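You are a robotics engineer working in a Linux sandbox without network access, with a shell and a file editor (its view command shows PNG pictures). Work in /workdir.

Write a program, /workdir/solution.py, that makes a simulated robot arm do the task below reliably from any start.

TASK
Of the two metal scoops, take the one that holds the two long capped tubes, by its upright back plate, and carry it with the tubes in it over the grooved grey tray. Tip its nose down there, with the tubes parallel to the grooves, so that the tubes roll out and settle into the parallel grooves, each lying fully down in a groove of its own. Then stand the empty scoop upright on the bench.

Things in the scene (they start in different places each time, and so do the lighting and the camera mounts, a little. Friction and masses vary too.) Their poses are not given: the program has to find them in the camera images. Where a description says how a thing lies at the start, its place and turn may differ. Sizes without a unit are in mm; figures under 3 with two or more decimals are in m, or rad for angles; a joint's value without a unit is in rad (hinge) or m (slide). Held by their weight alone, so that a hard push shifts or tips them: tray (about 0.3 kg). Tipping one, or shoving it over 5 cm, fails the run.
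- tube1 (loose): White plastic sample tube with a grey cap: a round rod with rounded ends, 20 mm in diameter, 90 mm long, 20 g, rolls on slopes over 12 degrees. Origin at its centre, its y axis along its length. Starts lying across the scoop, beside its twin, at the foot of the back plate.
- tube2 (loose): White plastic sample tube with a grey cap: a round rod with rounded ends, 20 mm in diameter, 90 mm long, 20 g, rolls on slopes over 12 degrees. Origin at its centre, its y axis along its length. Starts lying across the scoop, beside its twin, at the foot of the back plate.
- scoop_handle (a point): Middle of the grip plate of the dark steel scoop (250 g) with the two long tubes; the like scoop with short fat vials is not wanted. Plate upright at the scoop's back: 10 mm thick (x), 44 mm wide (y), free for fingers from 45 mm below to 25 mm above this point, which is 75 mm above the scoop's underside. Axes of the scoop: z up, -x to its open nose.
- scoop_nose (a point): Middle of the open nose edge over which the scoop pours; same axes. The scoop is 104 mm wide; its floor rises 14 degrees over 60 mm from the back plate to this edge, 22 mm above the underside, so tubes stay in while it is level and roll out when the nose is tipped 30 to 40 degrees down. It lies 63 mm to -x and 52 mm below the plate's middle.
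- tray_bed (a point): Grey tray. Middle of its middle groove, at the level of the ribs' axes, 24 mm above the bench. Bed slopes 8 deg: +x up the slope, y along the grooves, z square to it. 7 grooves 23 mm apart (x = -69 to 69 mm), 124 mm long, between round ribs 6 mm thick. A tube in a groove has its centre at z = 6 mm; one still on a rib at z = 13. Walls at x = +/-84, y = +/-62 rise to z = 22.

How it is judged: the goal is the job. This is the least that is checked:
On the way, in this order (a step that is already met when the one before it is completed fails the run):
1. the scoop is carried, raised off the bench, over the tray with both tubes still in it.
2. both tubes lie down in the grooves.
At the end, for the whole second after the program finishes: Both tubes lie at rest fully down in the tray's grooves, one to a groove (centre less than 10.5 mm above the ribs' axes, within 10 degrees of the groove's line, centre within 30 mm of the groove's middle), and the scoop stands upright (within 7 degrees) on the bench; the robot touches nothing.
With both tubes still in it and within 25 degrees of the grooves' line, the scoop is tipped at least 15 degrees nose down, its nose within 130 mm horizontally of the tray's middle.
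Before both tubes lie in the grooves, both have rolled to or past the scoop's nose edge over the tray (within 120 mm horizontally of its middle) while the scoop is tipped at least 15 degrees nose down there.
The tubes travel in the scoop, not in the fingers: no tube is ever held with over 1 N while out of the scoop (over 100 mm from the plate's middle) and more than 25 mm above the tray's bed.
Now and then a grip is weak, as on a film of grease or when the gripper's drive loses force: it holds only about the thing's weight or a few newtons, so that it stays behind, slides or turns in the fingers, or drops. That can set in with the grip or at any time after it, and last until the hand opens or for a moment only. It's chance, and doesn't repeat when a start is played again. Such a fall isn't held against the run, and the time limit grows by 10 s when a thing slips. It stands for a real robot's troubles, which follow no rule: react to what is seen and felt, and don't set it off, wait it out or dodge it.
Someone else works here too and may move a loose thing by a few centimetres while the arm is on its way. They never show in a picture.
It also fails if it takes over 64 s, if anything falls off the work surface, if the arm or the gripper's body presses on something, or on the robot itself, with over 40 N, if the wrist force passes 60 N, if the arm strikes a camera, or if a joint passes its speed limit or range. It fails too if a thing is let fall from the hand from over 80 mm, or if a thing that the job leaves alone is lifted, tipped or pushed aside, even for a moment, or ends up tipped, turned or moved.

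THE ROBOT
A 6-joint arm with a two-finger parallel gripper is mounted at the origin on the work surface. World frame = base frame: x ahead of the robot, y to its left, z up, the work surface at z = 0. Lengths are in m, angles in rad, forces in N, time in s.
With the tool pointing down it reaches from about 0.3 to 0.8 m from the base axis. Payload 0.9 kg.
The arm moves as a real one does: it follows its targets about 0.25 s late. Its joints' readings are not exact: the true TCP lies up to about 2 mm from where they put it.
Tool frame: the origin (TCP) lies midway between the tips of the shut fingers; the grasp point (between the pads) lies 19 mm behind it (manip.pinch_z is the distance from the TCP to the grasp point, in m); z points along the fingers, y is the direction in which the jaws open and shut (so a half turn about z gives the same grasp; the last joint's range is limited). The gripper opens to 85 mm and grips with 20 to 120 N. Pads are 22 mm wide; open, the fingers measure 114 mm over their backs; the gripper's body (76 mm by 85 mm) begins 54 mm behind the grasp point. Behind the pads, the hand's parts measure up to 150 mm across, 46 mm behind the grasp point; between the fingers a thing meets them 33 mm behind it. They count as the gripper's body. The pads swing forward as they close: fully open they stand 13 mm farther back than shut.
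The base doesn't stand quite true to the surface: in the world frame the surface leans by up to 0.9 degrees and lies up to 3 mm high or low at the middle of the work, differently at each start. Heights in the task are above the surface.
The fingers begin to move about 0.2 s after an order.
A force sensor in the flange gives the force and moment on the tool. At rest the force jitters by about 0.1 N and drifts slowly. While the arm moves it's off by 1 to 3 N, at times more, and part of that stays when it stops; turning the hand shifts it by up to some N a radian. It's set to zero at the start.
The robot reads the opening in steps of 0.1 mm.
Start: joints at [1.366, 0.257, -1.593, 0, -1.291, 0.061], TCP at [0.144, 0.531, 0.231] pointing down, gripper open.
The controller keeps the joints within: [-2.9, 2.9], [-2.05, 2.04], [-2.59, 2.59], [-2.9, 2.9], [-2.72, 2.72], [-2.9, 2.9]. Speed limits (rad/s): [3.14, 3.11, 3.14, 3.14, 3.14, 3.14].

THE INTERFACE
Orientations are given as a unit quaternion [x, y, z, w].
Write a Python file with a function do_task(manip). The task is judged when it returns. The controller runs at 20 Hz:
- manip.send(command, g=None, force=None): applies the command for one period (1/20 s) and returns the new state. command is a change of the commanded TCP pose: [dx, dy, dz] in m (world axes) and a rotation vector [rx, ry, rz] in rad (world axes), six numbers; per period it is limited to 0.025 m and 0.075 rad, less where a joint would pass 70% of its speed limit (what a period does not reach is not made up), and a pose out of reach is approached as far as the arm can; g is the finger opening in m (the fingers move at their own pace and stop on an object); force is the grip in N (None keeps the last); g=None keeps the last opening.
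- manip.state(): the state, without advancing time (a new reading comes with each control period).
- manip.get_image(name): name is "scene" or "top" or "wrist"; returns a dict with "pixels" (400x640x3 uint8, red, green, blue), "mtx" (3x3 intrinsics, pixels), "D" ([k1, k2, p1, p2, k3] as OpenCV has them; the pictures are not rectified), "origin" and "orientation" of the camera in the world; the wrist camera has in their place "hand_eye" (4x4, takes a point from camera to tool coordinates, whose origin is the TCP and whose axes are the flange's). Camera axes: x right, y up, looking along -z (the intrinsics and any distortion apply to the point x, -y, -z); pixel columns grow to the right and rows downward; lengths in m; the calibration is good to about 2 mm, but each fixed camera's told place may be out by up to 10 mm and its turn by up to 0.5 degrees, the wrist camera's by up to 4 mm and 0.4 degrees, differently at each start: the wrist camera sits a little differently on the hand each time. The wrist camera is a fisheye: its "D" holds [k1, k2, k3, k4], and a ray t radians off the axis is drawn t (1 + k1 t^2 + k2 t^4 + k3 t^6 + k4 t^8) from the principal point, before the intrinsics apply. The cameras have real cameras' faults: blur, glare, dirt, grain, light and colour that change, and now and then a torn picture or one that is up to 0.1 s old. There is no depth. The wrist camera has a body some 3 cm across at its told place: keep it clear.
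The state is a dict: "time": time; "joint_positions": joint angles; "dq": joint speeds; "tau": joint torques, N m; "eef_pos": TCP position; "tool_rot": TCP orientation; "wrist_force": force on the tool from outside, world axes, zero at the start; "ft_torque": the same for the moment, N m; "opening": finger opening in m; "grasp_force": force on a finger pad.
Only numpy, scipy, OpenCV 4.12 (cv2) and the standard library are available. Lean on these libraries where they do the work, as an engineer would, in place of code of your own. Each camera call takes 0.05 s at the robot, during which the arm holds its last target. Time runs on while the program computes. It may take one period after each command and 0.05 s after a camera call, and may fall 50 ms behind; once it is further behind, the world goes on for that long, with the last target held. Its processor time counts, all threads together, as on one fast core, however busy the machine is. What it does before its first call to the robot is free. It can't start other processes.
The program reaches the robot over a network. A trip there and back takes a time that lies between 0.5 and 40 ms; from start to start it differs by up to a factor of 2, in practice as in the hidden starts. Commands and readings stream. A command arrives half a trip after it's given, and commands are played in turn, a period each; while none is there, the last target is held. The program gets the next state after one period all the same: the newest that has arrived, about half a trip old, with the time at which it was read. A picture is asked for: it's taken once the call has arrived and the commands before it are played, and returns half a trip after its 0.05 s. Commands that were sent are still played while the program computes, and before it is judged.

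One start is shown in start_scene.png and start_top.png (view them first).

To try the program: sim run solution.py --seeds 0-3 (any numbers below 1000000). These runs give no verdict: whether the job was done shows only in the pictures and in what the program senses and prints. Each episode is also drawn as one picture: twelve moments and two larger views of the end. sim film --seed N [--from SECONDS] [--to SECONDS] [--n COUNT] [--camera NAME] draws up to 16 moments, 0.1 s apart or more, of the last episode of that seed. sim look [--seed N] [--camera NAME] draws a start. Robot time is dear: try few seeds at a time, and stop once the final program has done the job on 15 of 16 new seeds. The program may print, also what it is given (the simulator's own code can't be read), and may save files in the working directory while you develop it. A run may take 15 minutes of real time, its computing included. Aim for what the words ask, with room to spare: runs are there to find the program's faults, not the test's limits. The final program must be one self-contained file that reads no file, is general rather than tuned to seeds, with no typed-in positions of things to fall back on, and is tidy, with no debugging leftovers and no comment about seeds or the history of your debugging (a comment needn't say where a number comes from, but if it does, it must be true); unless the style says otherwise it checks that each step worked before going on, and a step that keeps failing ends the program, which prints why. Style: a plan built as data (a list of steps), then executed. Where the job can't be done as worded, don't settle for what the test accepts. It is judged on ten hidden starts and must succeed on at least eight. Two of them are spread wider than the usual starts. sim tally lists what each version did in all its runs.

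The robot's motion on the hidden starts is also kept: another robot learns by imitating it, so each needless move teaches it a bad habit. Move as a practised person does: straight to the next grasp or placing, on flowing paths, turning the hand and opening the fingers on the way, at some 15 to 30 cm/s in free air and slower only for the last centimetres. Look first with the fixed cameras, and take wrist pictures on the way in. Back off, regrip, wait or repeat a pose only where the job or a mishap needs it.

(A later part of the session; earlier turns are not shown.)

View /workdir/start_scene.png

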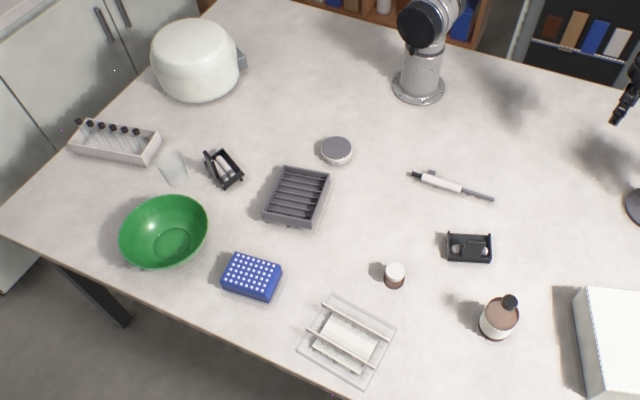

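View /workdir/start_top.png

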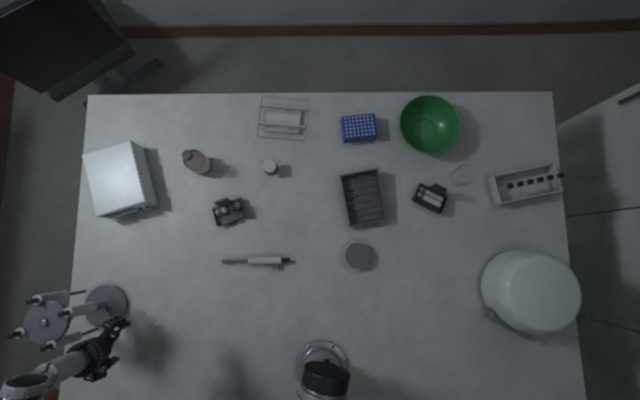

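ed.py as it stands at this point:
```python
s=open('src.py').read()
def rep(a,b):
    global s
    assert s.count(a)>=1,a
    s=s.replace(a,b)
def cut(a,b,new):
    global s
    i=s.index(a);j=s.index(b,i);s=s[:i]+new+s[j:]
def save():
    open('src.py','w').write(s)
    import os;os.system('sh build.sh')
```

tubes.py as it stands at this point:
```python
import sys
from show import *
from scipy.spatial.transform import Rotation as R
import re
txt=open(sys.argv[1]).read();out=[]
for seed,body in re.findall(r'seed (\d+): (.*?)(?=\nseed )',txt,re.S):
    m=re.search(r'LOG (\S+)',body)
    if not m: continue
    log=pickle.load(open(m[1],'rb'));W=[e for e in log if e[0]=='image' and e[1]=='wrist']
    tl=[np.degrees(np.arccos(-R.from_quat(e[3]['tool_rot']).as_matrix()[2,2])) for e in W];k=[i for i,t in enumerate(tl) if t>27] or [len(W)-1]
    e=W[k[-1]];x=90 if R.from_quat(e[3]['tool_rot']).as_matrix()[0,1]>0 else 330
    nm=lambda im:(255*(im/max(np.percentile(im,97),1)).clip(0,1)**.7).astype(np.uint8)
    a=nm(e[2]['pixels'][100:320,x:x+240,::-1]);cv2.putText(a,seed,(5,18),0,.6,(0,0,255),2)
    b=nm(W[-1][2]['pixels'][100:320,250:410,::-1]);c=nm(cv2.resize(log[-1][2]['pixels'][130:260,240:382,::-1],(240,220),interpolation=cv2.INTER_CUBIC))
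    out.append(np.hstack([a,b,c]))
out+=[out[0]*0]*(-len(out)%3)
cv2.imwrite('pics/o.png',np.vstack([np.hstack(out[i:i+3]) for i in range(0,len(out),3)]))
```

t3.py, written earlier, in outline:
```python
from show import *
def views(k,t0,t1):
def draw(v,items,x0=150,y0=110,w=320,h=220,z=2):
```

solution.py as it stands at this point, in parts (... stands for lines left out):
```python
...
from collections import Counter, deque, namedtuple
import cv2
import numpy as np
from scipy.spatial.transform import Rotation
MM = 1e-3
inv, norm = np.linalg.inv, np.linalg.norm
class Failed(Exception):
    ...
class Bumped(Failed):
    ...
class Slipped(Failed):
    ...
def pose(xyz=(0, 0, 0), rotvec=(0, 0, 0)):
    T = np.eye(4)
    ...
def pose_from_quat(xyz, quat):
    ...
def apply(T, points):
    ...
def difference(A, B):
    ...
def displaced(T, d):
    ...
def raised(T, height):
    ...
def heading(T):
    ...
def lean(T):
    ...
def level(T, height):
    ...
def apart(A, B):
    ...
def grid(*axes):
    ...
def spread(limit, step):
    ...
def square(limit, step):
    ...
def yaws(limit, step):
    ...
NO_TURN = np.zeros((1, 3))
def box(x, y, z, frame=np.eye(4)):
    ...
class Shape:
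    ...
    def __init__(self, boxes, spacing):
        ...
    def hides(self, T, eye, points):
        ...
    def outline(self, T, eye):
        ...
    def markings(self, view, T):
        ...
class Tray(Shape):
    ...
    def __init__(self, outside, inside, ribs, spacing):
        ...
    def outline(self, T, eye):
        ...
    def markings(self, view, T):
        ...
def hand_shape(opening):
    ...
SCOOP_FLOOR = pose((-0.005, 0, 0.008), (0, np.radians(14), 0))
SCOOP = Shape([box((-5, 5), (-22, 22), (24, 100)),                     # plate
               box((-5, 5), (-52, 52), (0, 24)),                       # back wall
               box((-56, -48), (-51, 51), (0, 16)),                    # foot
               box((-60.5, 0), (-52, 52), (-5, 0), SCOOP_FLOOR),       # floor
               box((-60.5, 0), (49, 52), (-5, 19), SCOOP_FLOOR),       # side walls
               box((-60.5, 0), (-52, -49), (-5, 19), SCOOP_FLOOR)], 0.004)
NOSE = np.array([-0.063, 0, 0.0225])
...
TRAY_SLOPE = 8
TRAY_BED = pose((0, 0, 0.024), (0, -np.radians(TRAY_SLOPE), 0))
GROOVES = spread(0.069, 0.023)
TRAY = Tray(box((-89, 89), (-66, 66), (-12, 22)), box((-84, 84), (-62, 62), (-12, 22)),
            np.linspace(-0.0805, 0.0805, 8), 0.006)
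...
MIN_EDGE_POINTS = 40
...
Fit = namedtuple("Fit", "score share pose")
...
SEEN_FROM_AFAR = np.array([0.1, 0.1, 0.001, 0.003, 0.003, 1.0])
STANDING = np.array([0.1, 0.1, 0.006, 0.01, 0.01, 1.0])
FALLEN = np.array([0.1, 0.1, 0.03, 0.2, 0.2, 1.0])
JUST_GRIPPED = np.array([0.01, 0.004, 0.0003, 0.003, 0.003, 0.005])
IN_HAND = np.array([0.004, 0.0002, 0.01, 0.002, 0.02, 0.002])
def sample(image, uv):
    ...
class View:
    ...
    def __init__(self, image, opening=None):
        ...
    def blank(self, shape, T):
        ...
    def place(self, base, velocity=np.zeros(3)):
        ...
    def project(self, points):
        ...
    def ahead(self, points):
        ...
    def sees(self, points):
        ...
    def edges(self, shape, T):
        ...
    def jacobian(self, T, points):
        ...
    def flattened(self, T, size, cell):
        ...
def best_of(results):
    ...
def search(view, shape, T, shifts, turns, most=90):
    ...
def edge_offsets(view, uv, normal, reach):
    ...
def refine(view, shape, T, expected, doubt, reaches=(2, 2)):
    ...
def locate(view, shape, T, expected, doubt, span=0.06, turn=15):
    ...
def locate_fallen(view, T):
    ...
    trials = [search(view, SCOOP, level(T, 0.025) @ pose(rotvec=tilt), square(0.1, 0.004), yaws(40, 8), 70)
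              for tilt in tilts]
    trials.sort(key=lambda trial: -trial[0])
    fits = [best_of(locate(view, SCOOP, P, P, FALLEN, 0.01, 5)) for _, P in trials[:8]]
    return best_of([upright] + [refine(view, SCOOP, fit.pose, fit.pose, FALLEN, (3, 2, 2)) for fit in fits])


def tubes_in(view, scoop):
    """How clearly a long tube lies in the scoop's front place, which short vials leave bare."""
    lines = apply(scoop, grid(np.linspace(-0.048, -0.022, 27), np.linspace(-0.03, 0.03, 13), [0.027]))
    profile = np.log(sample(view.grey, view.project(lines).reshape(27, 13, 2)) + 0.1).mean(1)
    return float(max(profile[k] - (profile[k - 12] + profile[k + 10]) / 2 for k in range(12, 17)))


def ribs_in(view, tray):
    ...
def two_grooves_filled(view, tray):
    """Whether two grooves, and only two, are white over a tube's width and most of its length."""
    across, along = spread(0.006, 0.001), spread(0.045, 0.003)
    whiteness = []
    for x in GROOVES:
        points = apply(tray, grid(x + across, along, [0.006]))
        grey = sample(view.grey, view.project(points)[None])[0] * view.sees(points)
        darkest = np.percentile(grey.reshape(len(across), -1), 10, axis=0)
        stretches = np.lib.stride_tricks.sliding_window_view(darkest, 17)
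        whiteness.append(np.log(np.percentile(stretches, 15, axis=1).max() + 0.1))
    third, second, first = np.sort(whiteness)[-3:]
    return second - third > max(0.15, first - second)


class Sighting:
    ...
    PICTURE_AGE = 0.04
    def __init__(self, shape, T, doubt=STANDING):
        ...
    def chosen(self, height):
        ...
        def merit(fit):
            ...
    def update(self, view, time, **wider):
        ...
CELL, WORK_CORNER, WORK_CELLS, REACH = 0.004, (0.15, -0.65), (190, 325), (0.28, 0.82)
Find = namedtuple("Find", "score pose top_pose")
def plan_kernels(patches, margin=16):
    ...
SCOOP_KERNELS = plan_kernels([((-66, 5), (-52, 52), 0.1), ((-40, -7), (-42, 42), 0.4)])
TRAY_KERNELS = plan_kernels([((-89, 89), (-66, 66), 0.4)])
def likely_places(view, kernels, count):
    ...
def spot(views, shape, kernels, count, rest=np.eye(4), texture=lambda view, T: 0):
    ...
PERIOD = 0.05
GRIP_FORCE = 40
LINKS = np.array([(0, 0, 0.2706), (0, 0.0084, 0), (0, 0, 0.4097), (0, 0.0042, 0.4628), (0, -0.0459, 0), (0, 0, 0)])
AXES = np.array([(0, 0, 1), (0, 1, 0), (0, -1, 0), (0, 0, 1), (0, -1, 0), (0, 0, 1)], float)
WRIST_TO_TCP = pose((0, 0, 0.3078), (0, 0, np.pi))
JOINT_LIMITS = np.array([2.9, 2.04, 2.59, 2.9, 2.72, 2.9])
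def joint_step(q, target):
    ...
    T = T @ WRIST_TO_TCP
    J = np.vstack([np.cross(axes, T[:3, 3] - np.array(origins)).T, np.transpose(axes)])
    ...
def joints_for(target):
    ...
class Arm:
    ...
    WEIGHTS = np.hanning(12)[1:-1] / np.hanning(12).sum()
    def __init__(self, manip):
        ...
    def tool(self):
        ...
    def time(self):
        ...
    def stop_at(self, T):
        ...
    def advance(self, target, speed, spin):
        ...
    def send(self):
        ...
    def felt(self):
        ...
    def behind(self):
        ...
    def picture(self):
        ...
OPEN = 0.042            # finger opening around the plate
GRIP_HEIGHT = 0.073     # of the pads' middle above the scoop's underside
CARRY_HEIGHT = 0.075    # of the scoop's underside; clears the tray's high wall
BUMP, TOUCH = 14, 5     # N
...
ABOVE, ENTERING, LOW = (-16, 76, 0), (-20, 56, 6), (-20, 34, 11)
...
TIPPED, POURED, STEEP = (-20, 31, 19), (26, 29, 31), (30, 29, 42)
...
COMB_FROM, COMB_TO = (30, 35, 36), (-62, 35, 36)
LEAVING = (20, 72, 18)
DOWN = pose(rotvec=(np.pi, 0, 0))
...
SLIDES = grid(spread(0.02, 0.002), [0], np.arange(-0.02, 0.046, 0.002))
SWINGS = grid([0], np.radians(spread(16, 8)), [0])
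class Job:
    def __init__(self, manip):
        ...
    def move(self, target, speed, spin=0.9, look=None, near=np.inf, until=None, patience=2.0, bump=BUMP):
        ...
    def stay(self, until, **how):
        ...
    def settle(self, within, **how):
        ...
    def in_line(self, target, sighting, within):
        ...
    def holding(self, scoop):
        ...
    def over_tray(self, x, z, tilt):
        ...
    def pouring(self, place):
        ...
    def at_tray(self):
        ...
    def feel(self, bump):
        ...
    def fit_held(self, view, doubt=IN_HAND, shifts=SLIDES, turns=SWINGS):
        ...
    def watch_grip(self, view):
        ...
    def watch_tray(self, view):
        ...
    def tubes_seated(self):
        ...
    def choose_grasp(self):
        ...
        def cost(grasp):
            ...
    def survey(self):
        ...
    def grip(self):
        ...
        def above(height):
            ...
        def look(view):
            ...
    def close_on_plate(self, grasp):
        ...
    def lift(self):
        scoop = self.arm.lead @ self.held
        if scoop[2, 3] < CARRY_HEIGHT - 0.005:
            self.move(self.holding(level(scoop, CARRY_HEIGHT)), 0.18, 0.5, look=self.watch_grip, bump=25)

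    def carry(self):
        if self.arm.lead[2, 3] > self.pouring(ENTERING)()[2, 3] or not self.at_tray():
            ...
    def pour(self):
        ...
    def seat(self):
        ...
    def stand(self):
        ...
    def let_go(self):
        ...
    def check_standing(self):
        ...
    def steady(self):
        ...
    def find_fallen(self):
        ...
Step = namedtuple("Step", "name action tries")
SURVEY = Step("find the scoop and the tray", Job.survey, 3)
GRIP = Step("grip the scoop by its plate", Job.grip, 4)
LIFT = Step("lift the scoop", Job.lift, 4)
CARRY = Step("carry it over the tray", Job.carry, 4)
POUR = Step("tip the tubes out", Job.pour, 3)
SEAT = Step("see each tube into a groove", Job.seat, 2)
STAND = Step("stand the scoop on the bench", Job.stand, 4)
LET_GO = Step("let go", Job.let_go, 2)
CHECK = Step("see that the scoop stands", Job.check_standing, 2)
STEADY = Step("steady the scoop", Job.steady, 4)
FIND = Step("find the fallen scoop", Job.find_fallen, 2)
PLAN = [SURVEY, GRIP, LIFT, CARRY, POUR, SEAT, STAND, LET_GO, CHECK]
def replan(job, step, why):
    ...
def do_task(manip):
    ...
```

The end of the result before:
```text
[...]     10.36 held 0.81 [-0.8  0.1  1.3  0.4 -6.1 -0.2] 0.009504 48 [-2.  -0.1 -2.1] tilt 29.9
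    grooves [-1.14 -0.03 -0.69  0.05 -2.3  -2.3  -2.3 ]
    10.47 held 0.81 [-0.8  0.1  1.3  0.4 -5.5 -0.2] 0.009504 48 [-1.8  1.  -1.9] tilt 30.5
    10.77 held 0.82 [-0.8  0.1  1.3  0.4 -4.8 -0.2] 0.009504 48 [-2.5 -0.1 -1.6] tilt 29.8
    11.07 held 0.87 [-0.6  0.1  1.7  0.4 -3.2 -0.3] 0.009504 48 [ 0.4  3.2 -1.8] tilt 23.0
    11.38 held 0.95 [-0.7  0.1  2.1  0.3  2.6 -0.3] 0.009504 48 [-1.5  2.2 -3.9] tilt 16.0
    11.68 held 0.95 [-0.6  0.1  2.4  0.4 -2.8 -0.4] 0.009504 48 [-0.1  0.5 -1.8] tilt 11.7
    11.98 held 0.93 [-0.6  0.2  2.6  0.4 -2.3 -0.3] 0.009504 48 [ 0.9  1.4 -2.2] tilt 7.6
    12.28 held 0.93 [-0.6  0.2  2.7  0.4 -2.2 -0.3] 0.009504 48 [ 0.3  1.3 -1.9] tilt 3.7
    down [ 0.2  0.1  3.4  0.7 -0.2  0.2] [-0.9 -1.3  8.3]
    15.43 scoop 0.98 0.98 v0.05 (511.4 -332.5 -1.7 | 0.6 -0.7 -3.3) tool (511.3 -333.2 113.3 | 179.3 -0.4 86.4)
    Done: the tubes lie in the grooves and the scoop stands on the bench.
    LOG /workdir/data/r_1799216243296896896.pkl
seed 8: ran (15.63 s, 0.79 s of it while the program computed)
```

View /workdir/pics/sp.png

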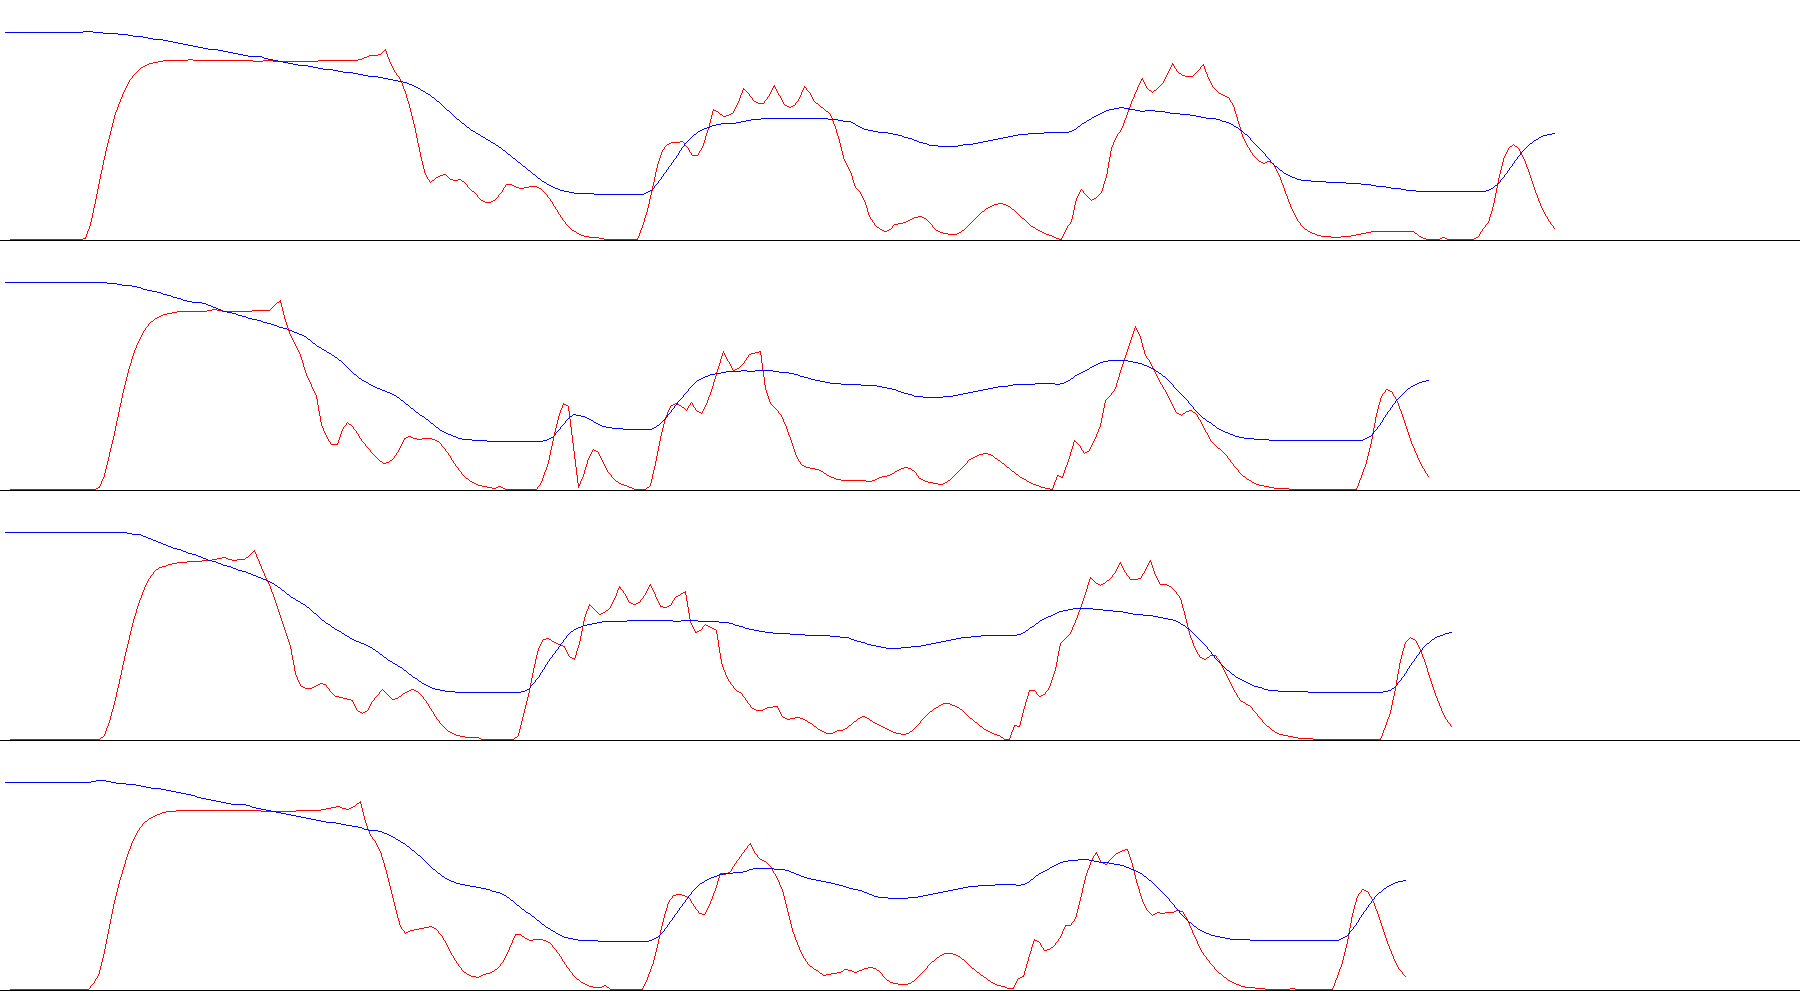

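```bash
cd /workdir; python3 - <<'E'
from ed import *
rep('''look=self.watch_grip, bump=25)

    def carry''','''look=self.watch_grip, bump=25)
        self.arm.forces.clear()     # the bench no longer presses back

    def carry''')
rep("max(0.15, first - second)","max(0.15, 0.7 * (first - second))")
save()
E
cat > inj.py <<'E'

_send0 = _Proxy.send
def _send(s, c, g=None, force=None):
    st = s.m.state()
    if not hasattr(s, 't0'): s.t0 = s.t1 = None; s.peak = 0
    if s.t0 is None and g == 0 and st['grasp_force'] > 25: s.t0 = st['time']
    if s.t0 is not None and s.t1 is None:
        T = pose_from_quat(st['eef_pos'], st['tool_rot']); tilt = 180 - lean(T); dt = st['time'] - s.t0; s.peak = max(s.peak, tilt); peak = s.peak; z = T[2, 3]
        if TRIG: s.t1 = st['time']; print('INJ at', s.t1)
    if s.t1 is not None and st['time'] < s.t1 + DUR and g == 0: g = GAP
    return _send0(s, c, g, force)
_Proxy.send = _send
E
cat > inj.sh <<'E'
# seed trigger duration gap
cat dev.py > dev_i$1.py; sed "s/TRIG/$2/; s/DUR/$3/; s/GAP/$4/" inj.py >> dev_i$1.py; sim run dev_i$1.py --seeds $1 > inj_$1.txt
E
cat > summ.sh <<'E'
grep -E "^seed [0-9]+:|peaks|could not|Giving|Done|grooves \[|not seated|down|gripped|fallen|steady|Error|Traceback|INJ" out.txt | sed 's/(forces smoothed.*limit)//' | cut -c1-220; python3 tubes.py out.txt
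E
sh inj.sh 6 "dt>0.15" 0.8 0.012; sh inj.sh 7 "dt>1.3" 0.5 0.012; sh inj.sh 10 "tilt>5" 0.5 0.012; sh inj.sh 11 "tilt>18" 1.8 0.0115;  sh inj.sh 14 "peak>28 and tilt<14" 0.5 0.012; sh inj.sh 15 "dt>0.9" 0.12 0.0108
cat inj_6.txt inj_7.txt inj_10.txt inj_11.txt inj_14.txt inj_15.txt > out.txt; sh summ.sh
```

View /workdir/pics/o.png

```text
seed 6: ran (18.88 s, 0.79 s of it while the program computed)
  peaks : {'wrist_N': 11.05, 'joint_speed': 0.28}
    gripped 0.94 [-0.2  1.  -0.1  0.4  0.2 -1.3] [-0.5 -0.3  1.   0.   0.   0. ]
    INJ at 4.7667
    5.1 s: could not carry it over the tray: the grip has gone weak
    steady 0.89 [-0.2 -0.1 32.5 -0.6 16.3 -0.3]
    down [ 0.9 -0.5  6.9 11.7 -2.  -0. ] [-3.  -1.   8.6]
    gripped 0.95 [-0.2  1.3  0.  -0.5  0.2 -0.2] [-0.4 -0.3  1.1  0.   0.   0. ]
    grooves [-1.44 -0.23 -0.08 -1.16 -2.3  -2.3  -2.3 ]
    down [ 0.3  0.4  1.8  1.3 -0.1 -0.1] [-2.1 -1.6  7. ]
    Done: the tubes lie in the grooves and the scoop stands on the bench.
seed 7: stopped at 43.89 s: the program stopped with an error, or used up its computing time (43.89 s, 0.68 s of it while the program computed)
  peaks : {'wrist_N': 10.77, 'joint_speed': 0.53}
    gripped 0.79 [-0.9 -1.5 -0.1  1.1  0.1 -2.4] [-0.2 -0.4  1.1  0.   0.   0. ]
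    INJ at 7.3917
    7.6 s: could not carry it over the tray: the grip has gone weak
    steady 0.27 [-2.4  0.   1.5  0.1 -1.3  0. ]
    8.2 s: could not steady the scoop: the scoop has left the fingers
    fallen 0.94 (596.4 -157.8 -0.8 | 0.1 -0.7 8.5) felt (569.3 -214.3 78.3 | 0.0 -0.3 -5.8)
    gripped 0.95 [-0.3 -0.8 -0.1  1.1  0.  -2.3] [-0.3 -0.4  1.   0.   0.   0. ]
    grooves [-1.16 -1.04  0.02 -0.64 -2.3  -2.3  -2.3 ]
    grooves [-1.   -0.72 -0.04 -0.63 -2.3  -2.3  -2.3 ]
    grooves [-1.22 -0.99  0.01 -0.64 -2.3  -2.3  -2.3 ]
    grooves [-1.05 -0.69 -0.06 -0.63 -2.3  -2.3  -2.3 ]
    not seated [(30, 29, 42)]
    grooves [-1.03 -0.66 -0.07 -0.67 -0.69 -2.3  -2.3 ]
    grooves [-0.63 -0.63 -0.05 -0.7  -0.77 -2.3  -2.3 ]
    grooves [-1.06 -0.65 -0.04 -0.67 -0.7  -2.3  -2.3 ]
    grooves [-0.64 -0.64 -0.02 -0.7  -0.76 -2.3  -2.3 ]
    not seated [(30, 35, 36), (-62, 35, 36), (30, 35, 36)]
    grooves [-1.02 -0.69  0.06 -0.62 -0.66 -2.3  -2.3 ]
    grooves [-0.76 -0.58  0.   -0.63 -0.67 -2.3  -2.3 ]
    grooves [-1.07 -0.7   0.04 -0.63 -0.67 -2.3  -2.3 ]
    grooves [-0.83 -0.59 -0.01 -0.64 -0.68 -2.3  -2.3 ]
    not seated [(-62, 35, 36), (30, 35, 36)]
    grooves [-1.04 -0.71  0.04 -0.63 -0.68 -2.3  -2.3 ]
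    grooves [-0.77 -0.59 -0.01 -0.64 -0.69 -2.3  -2.3 ]
    grooves [-1.1  -0.72  0.04 -0.64 -0.68 -2.3  -2.3 ]
    grooves [-0.85 -0.6  -0.02 -0.65 -0.68 -2.3  -2.3 ]
    26.3 s: could not see each tube into a groove: the tubes do not both lie in grooves
    steady 0.83 [-0.3 -0.  -3.3 -0.2  4.9 -0.2]
    26.79 held 0.84 [-0.1  0.   1.6 -0.   1.7  0. ]Traceback (most recent call last):
    OSError: [Errno 27] File too large
    grooves [-1.12 -0.98  0.04 -0.62 -0.63 -2.3  -2.3 ]
    grooves [-0.97 -0.67 -0.02 -0.61 -1.67 -2.3  -2.3 ]
    grooves [-1.18 -1.05  0.03 -0.62 -0.64 -2.3  -2.3 ]
    grooves [-1.02 -0.73 -0.02 -0.6  -1.69 -2.3  -2.3 ]
    not seated [(30, 29, 42)]
    grooves [-1.   -0.69 -0.38 -0.64 -0.68 -2.3  -2.3 ]
    grooves [-0.64 -0.62 -0.33 -0.68 -0.72 -2.3  -2.3 ]
    grooves [-1.02 -0.69 -0.42 -0.66 -0.69 -2.3  -2.3 ]
    grooves [-0.64 -0.64 -0.34 -0.7  -0.73 -2.3  -2.3 ]
    not seated [(30, 35, 36), (-62, 35, 36), (30, 35, 36)]
    grooves [-1.12 -0.86  0.07 -0.63 -0.65 -2.3  -2.3 ]
    grooves [-0.92 -0.6   0.02 -0.62 -0.66 -2.3  -2.3 ]
    grooves [-1.03 -0.76  0.04 -0.62 -0.66 -2.3  -2.3 ]
    grooves [-0.83 -0.59 -0.01 -0.63 -0.66 -2.3  -2.3 ]
    not seated [(-62, 35, 36), (30, 35, 36)]
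    grooves [-1.06 -0.72  0.03 -0.63 -0.67 -2.3  -2.3 ]
    grooves [-0.83 -0.59 -0.02 -0.64 -0.68 -2.3  -2.3 ]
    grooves [-1.04 -0.78  0.03 -0.64 -0.67 -2.3  -2.3 ]
    grooves [-0.84 -0.6  -0.03 -0.65 -0.68 -2.3  -2.3 ]
    39.4 s: could not see each tube into a groove: the tubes do not both lie in grooves
    Giving up: the step 'see each tube into a groove' keeps failing.
    down [ 0.1  0.3  6.   1.  -0.2  0.1] [-0.1  0.3  3.4]
seed 10: ran (13.05 s, 0.6 s of it while the program computed)
  peaks : {'wrist_N': 20.17, 'joint_speed': 0.37}
    gripped 0.93 [-0.6 -2.1  0.  -0.  -0.2 -1. ] [ 0.4 -0.4  1.3  0.   0.   0. ]
    INJ at 8.3083
    8.6 s: could not tip the tubes out: the grip has gone weak
    steady 0.71 [ 1.  -0.1  3.8 -0.4  6.4 -0.4]
    9.9 s: could not tip the tubes out: the wrist felt 18 N
    steady 0.76 [ 1.7 -0.1 -6.3 -0.4  9.2 -0.4]
    11.6 s: could not tip the tubes out: the wrist felt 17 N
    Giving up: the step 'tip the tubes out' keeps failing.
    11.6 s: could not stand the scoop on the bench: the wrist felt 24 N
seed 11: ran (29.68 s, 0.67 s of it while the program computed)
  peaks : {'wrist_N': 17.37, 'joint_speed': 0.55}
    gripped 0.85 [-0.6  1.2 -0.1  1.1 -0.2 -1.3] [-0.4 -0.5  1.1  0.   0.   0. ]
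    INJ at 8.9833
    9.2 s: could not tip the tubes out: the grip has gone weak
    steady 0.68 [ 0.5  0.1  0.4  0.1  5.2 -0. ]
    grooves [-1.13 -0.72 -0.68  0.02 -2.3  -2.3  -2.3 ]
    grooves [ 0.02 -1.26 -0.8  -0.85 -0.92 -2.3  -2.3 ]
    grooves [-1.1  -0.7  -0.67  0.01 -2.3  -2.3  -2.3 ]
    grooves [ 0.03 -1.23 -0.79 -0.83 -0.91 -2.3  -2.3 ]
    not seated [(30, 29, 42)]
    grooves [-0.95 -0.71 -0.72  0.04 -0.04 -2.3  -2.3 ]
    23.6 s: could not stand the scoop on the bench: the scoop has moved 32 mm in the fingers
    steady 0.88 [ 0.   0.2 -0.4  0.6 -8.8 -0.3]
    down [ 0.4  0.5 -1.2  1.2 -1.   0. ] [-0.4 -0.2  3.7]
    Done: the tubes lie in the grooves and the scoop stands on the bench.
seed 14: ran (19.54 s, 4.02 s of it while the program computed)
  peaks : {'wrist_N': 4.64, 'joint_speed': 0.29}
    gripped 0.92 [-0.1  1.   0.  -0.4  0.3  3.1] [-0.6 -0.3  1.1  0.   0.   0. ]
    grooves [-1.45 -1.45 -0.8  -0.91 -2.3  -2.3  -2.3 ]
    INJ at 10.7833
    11.0 s: could not stand the scoop on the bench: the grip has gone weak
    steady 0.12 [-0.9  0.  -2.6 -0.   2.1  0. ]
    11.6 s: could not steady the scoop: the scoop has left the fingers
    fallen 0.58 (662.5 243.6 35.7 | 12.7 -8.8 -7.2) felt (603.2 185.9 87.5 | 0.4 -11.2 11.8)
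    13.8 s: could not find the fallen scoop: the fallen scoop is not to be seen on its feet
    fallen 0.64 (663.8 238.7 5.2 | 6.7 -9.7 -6.2) felt (603.2 185.9 87.5 | 0.4 -11.2 11.8)
    16.6 s: could not find the fallen scoop: the fallen scoop is not to be seen on its feet
    Giving up: the step 'find the fallen scoop' keeps failing.
seed 15: ran (31.09 s, 1.2 s of it while the program computed)
  peaks : {'wrist_N': 18.57, 'joint_speed': 0.53}
    gripped 0.89 [-0.  -3.1 -0.1  1.1 -0.2  0.6] [-1.1 -0.4  0.5  0.   0.   0. ]
    INJ at 5.5833
    5.8 s: could not carry it over the tray: the grip has gone weak
    6.0 s: could not steady the scoop: the scoop has left the fingers
    fallen 0.94 (467.3 134.9 -0.5 | 0.2 -0.1 -14.8) felt (477.4 155.7 75.5 | 0.3 -0.2 -13.8)
    gripped 0.90 [-0.1 -3.3 -0.1  1.3 -0.1  0.3] [-0.7 -0.4  1.1  0.   0.   0. ]
    grooves [-0.87 -0.86 -0.06 -1.27 -2.3  -2.3  -2.3 ]
    grooves [-0.86 -1.2   0.04 -1.42 -2.3  -2.3  -2.3 ]
    grooves [-0.85 -0.92 -0.02 -1.3  -2.3  -2.3  -2.3 ]
    grooves [-0.86 -1.06  0.03 -1.4  -2.3  -2.3  -2.3 ]
    not seated [(30, 29, 42)]
    grooves [-1.43 -1.39 -0.61 -1.56 -2.15 -2.3  -2.3 ]
    grooves [-1.4  -1.35  0.08 -1.54 -2.15 -2.3  -2.3 ]
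    grooves [-1.39 -1.39 -0.59 -1.53 -2.11 -2.3  -2.3 ]
    grooves [-1.34 -1.36  0.09 -1.51 -2.14 -2.3  -2.3 ]
    not seated [(30, 35, 36), (-62, 35, 36), (30, 35, 36)]
    17.7 s: could not see each tube into a groove: a joint would pass its limit
    steady 0.66 [ 0.9 -0.1  0.  -0.4  8.6  0. ]
    grooves [-0.86 -0.88 -0.03 -1.32 -2.3  -2.3  -2.3 ]
    grooves [-0.86 -1.12  0.03 -1.43 -2.3  -2.3  -2.3 ]
    grooves [-0.87 -0.88 -0.03 -1.28 -2.3  -2.3  -2.3 ]
    grooves [-0.86 -1.08  0.02 -1.39 -2.3  -2.3  -2.3 ]
    not seated [(30, 29, 42)]
    grooves [-1.37 -1.35 -0.63 -1.54 -2.15 -2.3  -2.3 ]
    grooves [-1.21 -1.32  0.06 -1.55 -2.13 -2.3  -2.3 ]
    grooves [-1.39 -1.42 -0.73 -1.5  -2.16 -2.3  -2.3 ]
    grooves [-1.26 -1.37  0.07 -1.52 -2.09 -2.3  -2.3 ]
    not seated [(30, 35, 36), (-62, 35, 36), (30, 35, 36)]
    25.1 s: could not see each tube into a groove: a joint would pass its limit
    Giving up: the step 'see each tube into a groove' keeps failing.
    down [ 0.2  0.4 -0.6  1.1 -0.4 -0.1] [-0.  -1.7  3.9]
```

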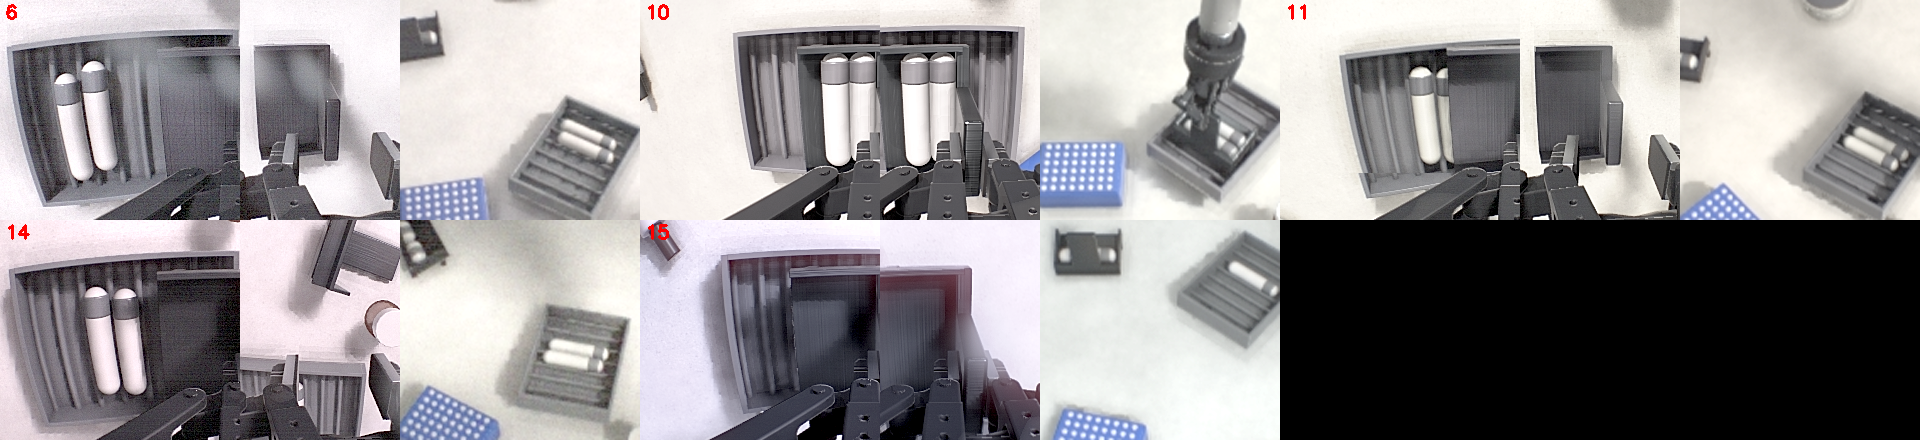

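```bash
cd /workdir; cat > t9.py <<'E'
from t3 import *
import re
fs=[re.search(r'LOG (\S+)',open('inj_%d.txt'%k).read())[1] for k in(6,10,11)]+re.findall(r'LOG (\S+)',open(sorted(glob.glob('out_7-15*'))[0]).read())[2:9]
rows=[]
for f in fs:
    a=[]
    for e in pickle.load(open(f,'rb')):
        if e[0]=='image' and e[1]=='wrist' and e[4]['opening']<.0125:
            im=e[2]['pixels'][200:310,325:385,::-1];a.append((255*(im/np.percentile(e[2]['pixels'],75)).clip(0,1)**.5).astype(np.uint8))
    a=a[:32]+[a[0]*0]*(32-len(a));rows.append(np.hstack(a))
cv2.imwrite('pics/o.png',np.vstack(rows))
E
python3 t9.py
```

View /workdir/pics/o.png

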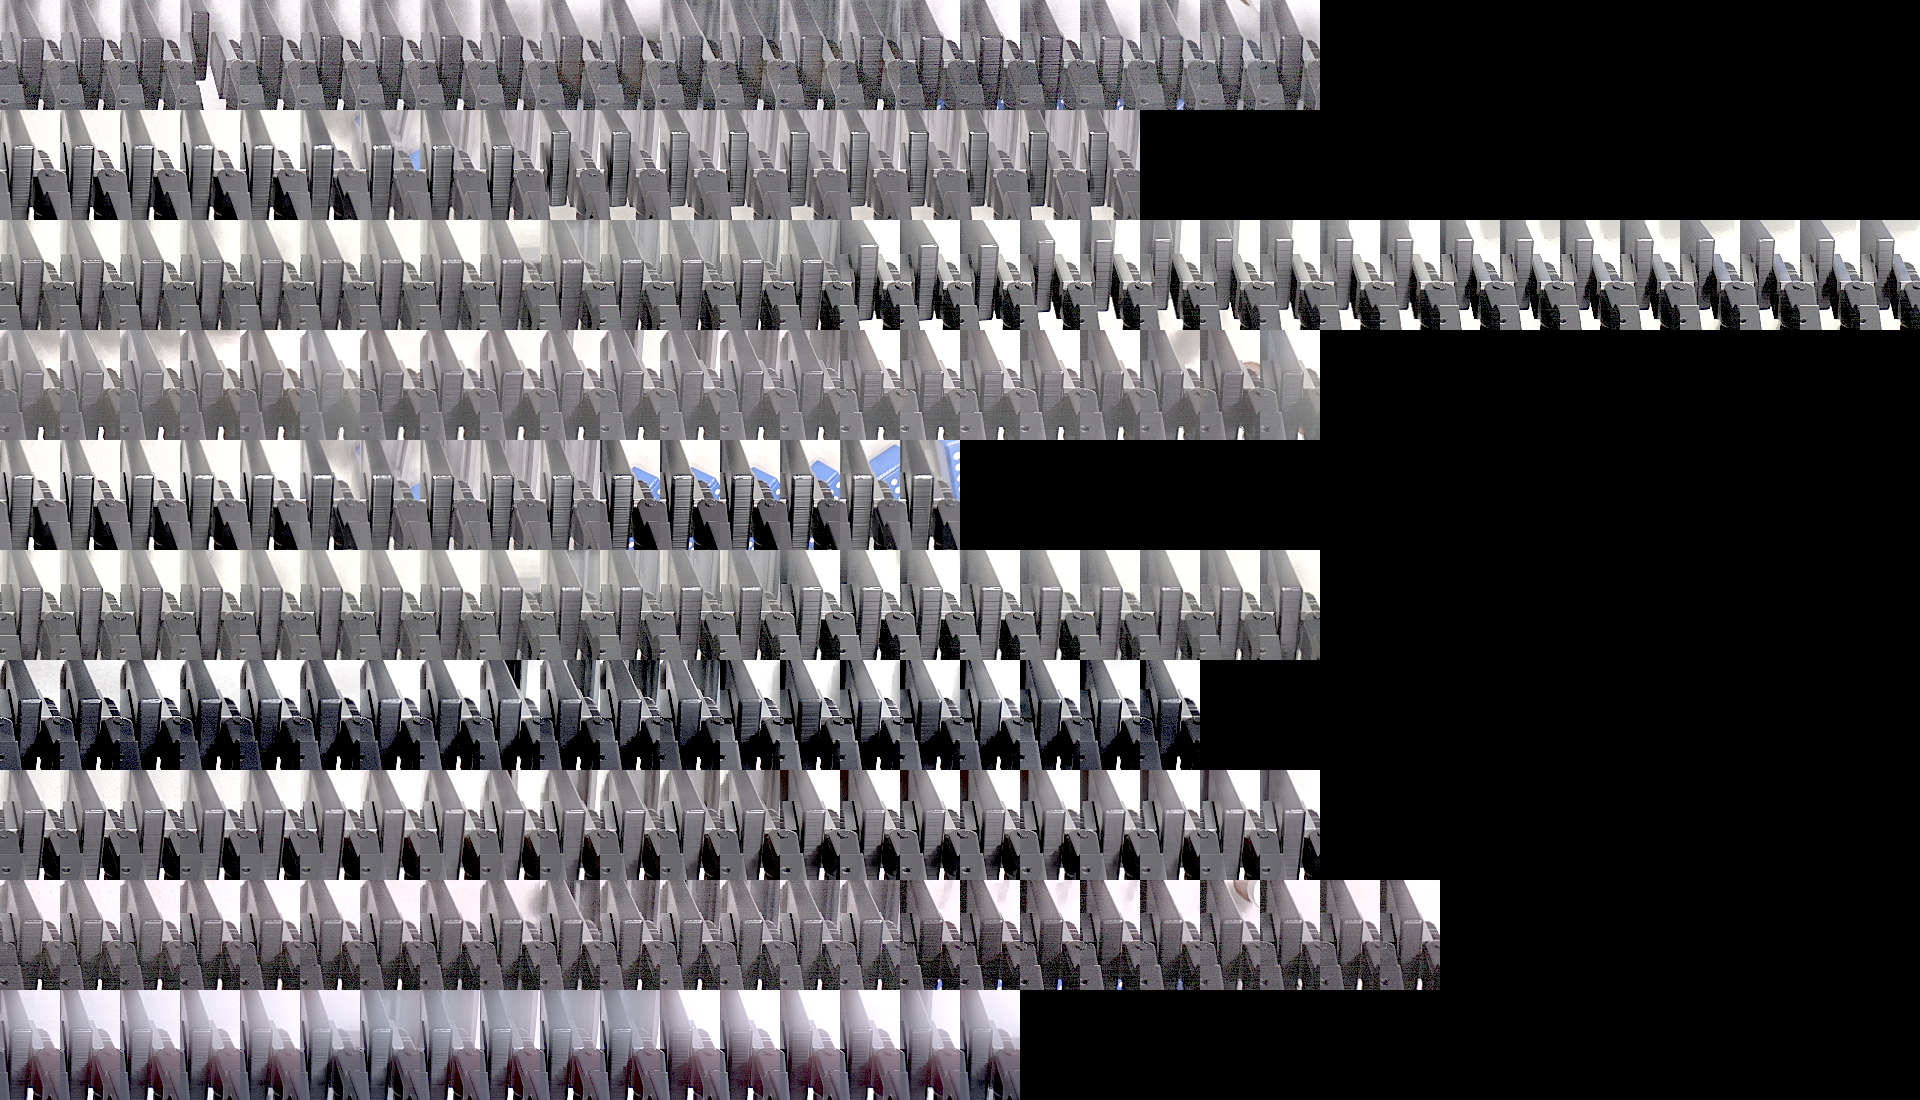

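```bash
cd /workdir; python3 - <<'E'
from ed import *
rep('''def tubes_in(view, scoop):''','''def plate_slide(view, held, slides):
    """By which of these slides along the fingers the near edge of the plate's top is best matched,
    for a view in the tool frame. None if no edge stands out."""
    near = 0.022 * np.sign(held[0, 1])
    edge = apply(held, grid(spread(0.003, 0.0005), [near], [0.1]))
    uv = view.project(edge + grid([0], [0], slides)[:, None])
    above, on, below = (sample(view.grey, uv + [0, k]).mean(1) for k in (-1.5, 0, 1.5))
    sharpness = np.abs(on - above) + np.abs(on - below)
    peak = sharpness > 0.6 * sharpness.max()
    peak &= np.abs(slides - slides[sharpness.argmax()]) < 0.004
    PEAK[0] = sharpness.max() / np.percentile(sharpness, 70)  # DBG
    if sharpness.max() > 3 * np.percentile(sharpness, 70):
        return np.average(slides[peak], weights=sharpness[peak])
    return None


def tubes_in(view, scoop):''')
rep("MM = 1e-3\n","MM = 1e-3\nPEAK = [0]  # DBG\n")
save()
E
cat > t9.py <<'E'
from t3 import *
import re
fs=[re.search(r'LOG (\S+)',open('inj_%d.txt'%k).read())[1] for k in(6,10,11)]+re.findall(r'LOG (\S+)',open(sorted(glob.glob('out_7-15*'))[0]).read())+sorted(glob.glob('data/r_*'))[1:8]
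for f in fs:
    H=None;o=[]
    for e in pickle.load(open(f,'rb')):
        if e[0]=='image' and e[1]=='wrist' and .007<e[4]['opening']<.0125:
            v=View(e[2],e[4]['opening'])
            if H is None:
                side=np.sign(pose_from_quat(e[3]['eef_pos'],e[3]['tool_rot'])[1,0]);H=inv(pose((0,0,.0543),(0,0,side*np.pi/2))@DOWN);H=refine(v,SCOOP,search(v,SCOOP,H,square(.005,.001),NO_TURN)[1],H,JUST_GRIPPED).pose
            s=plate_slide(v,H,np.arange(-.01,.046,.0005));o.append('%s(%.0f)'%('--' if s is None else '%.1f'%(s*1e3),PEAK[0]))
    print(' '.join(o[:28]))
E
python3 t9.py
```

```text
4.0(15) 2.9(9) 2.5(7) 42.0(4) 6.3(7) 5.9(8) 5.5(7) 5.2(7) 5.9(6) 5.5(5) 6.5(4) --(3) 6.3(3) 7.1(4) -7.4(4) 4.8(6) 5.1(7) 5.2(5) -7.4(4) -7.0(4) 5.5(4) 4.9(5)
4.7(20) 4.7(20) 5.0(24) 4.9(22) 4.9(23) 5.1(24) 5.2(17) 5.5(13) 4.9(14) 21.5(13) 22.5(11) 22.0(14) 21.5(15) 21.2(13) 21.4(13) 21.5(15) 21.5(14) 21.9(14) 21.5(15)
0.9(29) 0.9(29) 1.3(31) 1.0(27) 2.0(22) 1.6(18) 1.5(21) 1.5(17) 2.2(18) 2.2(19) 2.1(32) 2.1(32) 2.1(32) 2.1(30) 20.0(18) 20.0(21) 20.0(18) 24.4(11) 27.9(20) 29.8(22) 29.4(29) 29.2(23) 29.0(21) 28.5(19) 29.0(19) 28.5(18) 29.0(19) 29.0(16)
2.1(28) 2.1(27) 2.5(28) 5.6(14) 4.8(15) 4.8(14) 5.6(14) 6.5(19) 6.6(23) 6.9(21) 6.9(23) 6.8(33) 6.8(28) 6.8(29) 6.8(33) 6.9(32) 6.5(21) 6.5(20) 5.7(16) 5.6(14)
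5.2(28) 5.5(26) 5.1(31) 4.4(30) 5.2(30) 5.2(29) 4.6(26) 4.4(20) 4.6(31) 4.9(35) 4.7(41) 4.7(35) 4.4(28) 4.4(25) 4.5(18) 4.5(18) 4.5(18) 4.7(18) 4.9(26) 5.1(26)
3.3(25) 3.8(24) 3.8(28) 3.8(22) 3.4(21) 3.4(12) 3.6(13) 3.6(12) 3.8(16) 3.9(27) 3.9(23) 3.9(20) 3.9(23) 3.9(26) 3.6(4) 3.4(4) 3.6(4) 6.3(4) 6.9(4) 4.2(10) 3.6(7) 3.4(9)
5.4(33) 5.5(34) 5.2(33) 5.3(27) 5.0(27) 5.3(29) 5.3(25) 5.4(21) 5.8(19) 5.8(18) 5.7(36) 5.7(39) 5.7(37) 5.7(32) 5.9(24) 5.3(25)
5.1(27) 5.1(27) 5.1(26) 5.3(27) 5.3(25) 4.8(24) 4.8(22) 4.8(24) 4.5(27) 4.5(24) 4.6(30) 4.6(31) 4.6(34) 4.1(28) 4.1(31) 4.1(30) 3.7(29) 3.9(27) 4.2(29) 4.4(27) 4.2(26) 4.5(15)
2.7(41) 2.4(33) 2.5(30) 2.3(19) 2.4(22) 2.3(19) 2.3(20) 2.1(15) 2.4(25) 3.0(17) 3.0(27) 2.8(18) 2.5(5) 2.5(4) 2.5(8) 2.9(6) 2.2(9) 2.4(9) 2.4(21) 2.2(13)
2.2(63) 2.2(63) 2.2(51) 2.4(32) 2.7(37) 1.6(35) 2.1(36) 1.6(34) 1.6(40) 0.9(60) 1.5(45) 1.5(49) 1.5(53) 3.6(19) 3.6(14) 2.8(15) 3.5(14) 2.2(22) 2.3(30) 2.1(34) 2.1(28) 2.7(40)
-0.3(23) -0.3(19) -1.0(13) -0.5(14) -0.5(14) -0.5(15) -0.6(17) -0.8(11) -0.6(12) -0.3(11) 1.6(15) 1.6(14) 1.6(12) 1.6(11) 2.0(12) -1.5(8) 3.3(6) -1.1(5) 1.7(6) -0.4(8) -0.4(8) -0.6(9) -0.3(9) -0.6(11)
2.0(8) 2.2(8) 2.0(8) 2.0(8) 2.0(6) 2.4(6) 2.7(8) 4.0(12) 4.4(14) 4.3(14) 4.3(13) 0.9(5) 0.9(5) 0.9(5) 1.3(6) --(3) 3.8(4)
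0.6(41) 1.8(37) 1.9(38) 1.7(38) 1.7(32) 1.6(20) 1.5(25) 1.3(27) 1.4(33) 1.3(32) 1.2(45) 0.9(47) 0.8(41) 0.9(31) 0.9(37) 1.6(32) 1.8(40) 1.6(63) 1.8(40) 2.0(30) 1.4(31) 2.2(43) 2.2(20) 2.1(42)
2.1(35) 2.6(30) 3.0(38) 2.7(24) 2.5(36) 2.7(37) 2.7(32) 3.1(21) 3.1(19) 3.4(18) 2.7(19) 2.3(23) 2.6(31) 2.2(29) 1.7(26) 1.7(25) 1.7(24) 1.6(32) 1.7(29) 2.1(28) 2.7(24) 2.7(17) 2.9(24) 2.7(21)
13.5(7) 14.7(7) 14.5(6) 14.5(7) 14.2(5) 14.2(5) 14.7(5) 13.2(4) 10.0(4) 9.4(3) 9.0(4) 9.2(3) 10.1(4) 10.4(3) 10.0(5) 11.5(5) 12.3(4) 12.2(5) 9.2(3) 10.1(5) 9.9(5) 9.8(5) 10.9(3) 14.6(4)
-0.1(54) -0.1(52) -0.1(62) -0.1(46) -0.1(54) -0.1(47) -0.1(40) -0.1(31) -0.4(38) -0.4(29) -1.8(8) -1.8(10) -2.1(10) 1.6(9) -0.4(21) -0.1(36) -0.1(46)
3.7(10) 3.7(11) 4.3(14) 3.5(12) 3.8(16) 3.7(16) 3.8(17) 3.8(20) 3.8(23) 3.8(27) 3.8(34) 3.8(25) 3.6(25) 3.6(25) 3.6(24) 3.6(20) 3.6(21) 3.6(19) 3.8(15) 3.7(16)
-5.1(14) -5.1(15) -5.1(12) -5.1(13) -5.1(14) -5.1(17) -5.1(20) -5.1(17) -5.1(13) 1.0(11) 1.0(12) 1.0(11) 1.0(11) 1.0(11) 1.0(11) 1.0(11) -5.1(13) 1.0(11) 1.0(10) 3.6(7) 3.6(7) 3.6(6) 1.4(9) 0.9(17) 0.9(14) 0.9(12)
3.4(5) 4.3(9) 3.0(8) 4.4(5) 4.0(3) 7.3(4) 8.2(4) --(2) --(2) --(3) 7.6(4) 7.0(3) 3.9(11) 4.5(12) 4.6(10) 3.9(13) 3.9(22) 4.5(31) 3.9(26) 3.9(23) 4.5(22) 3.9(15) 3.9(22) 3.9(16) 3.9(21) 3.9(18) 3.9(18) 3.9(15)
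```

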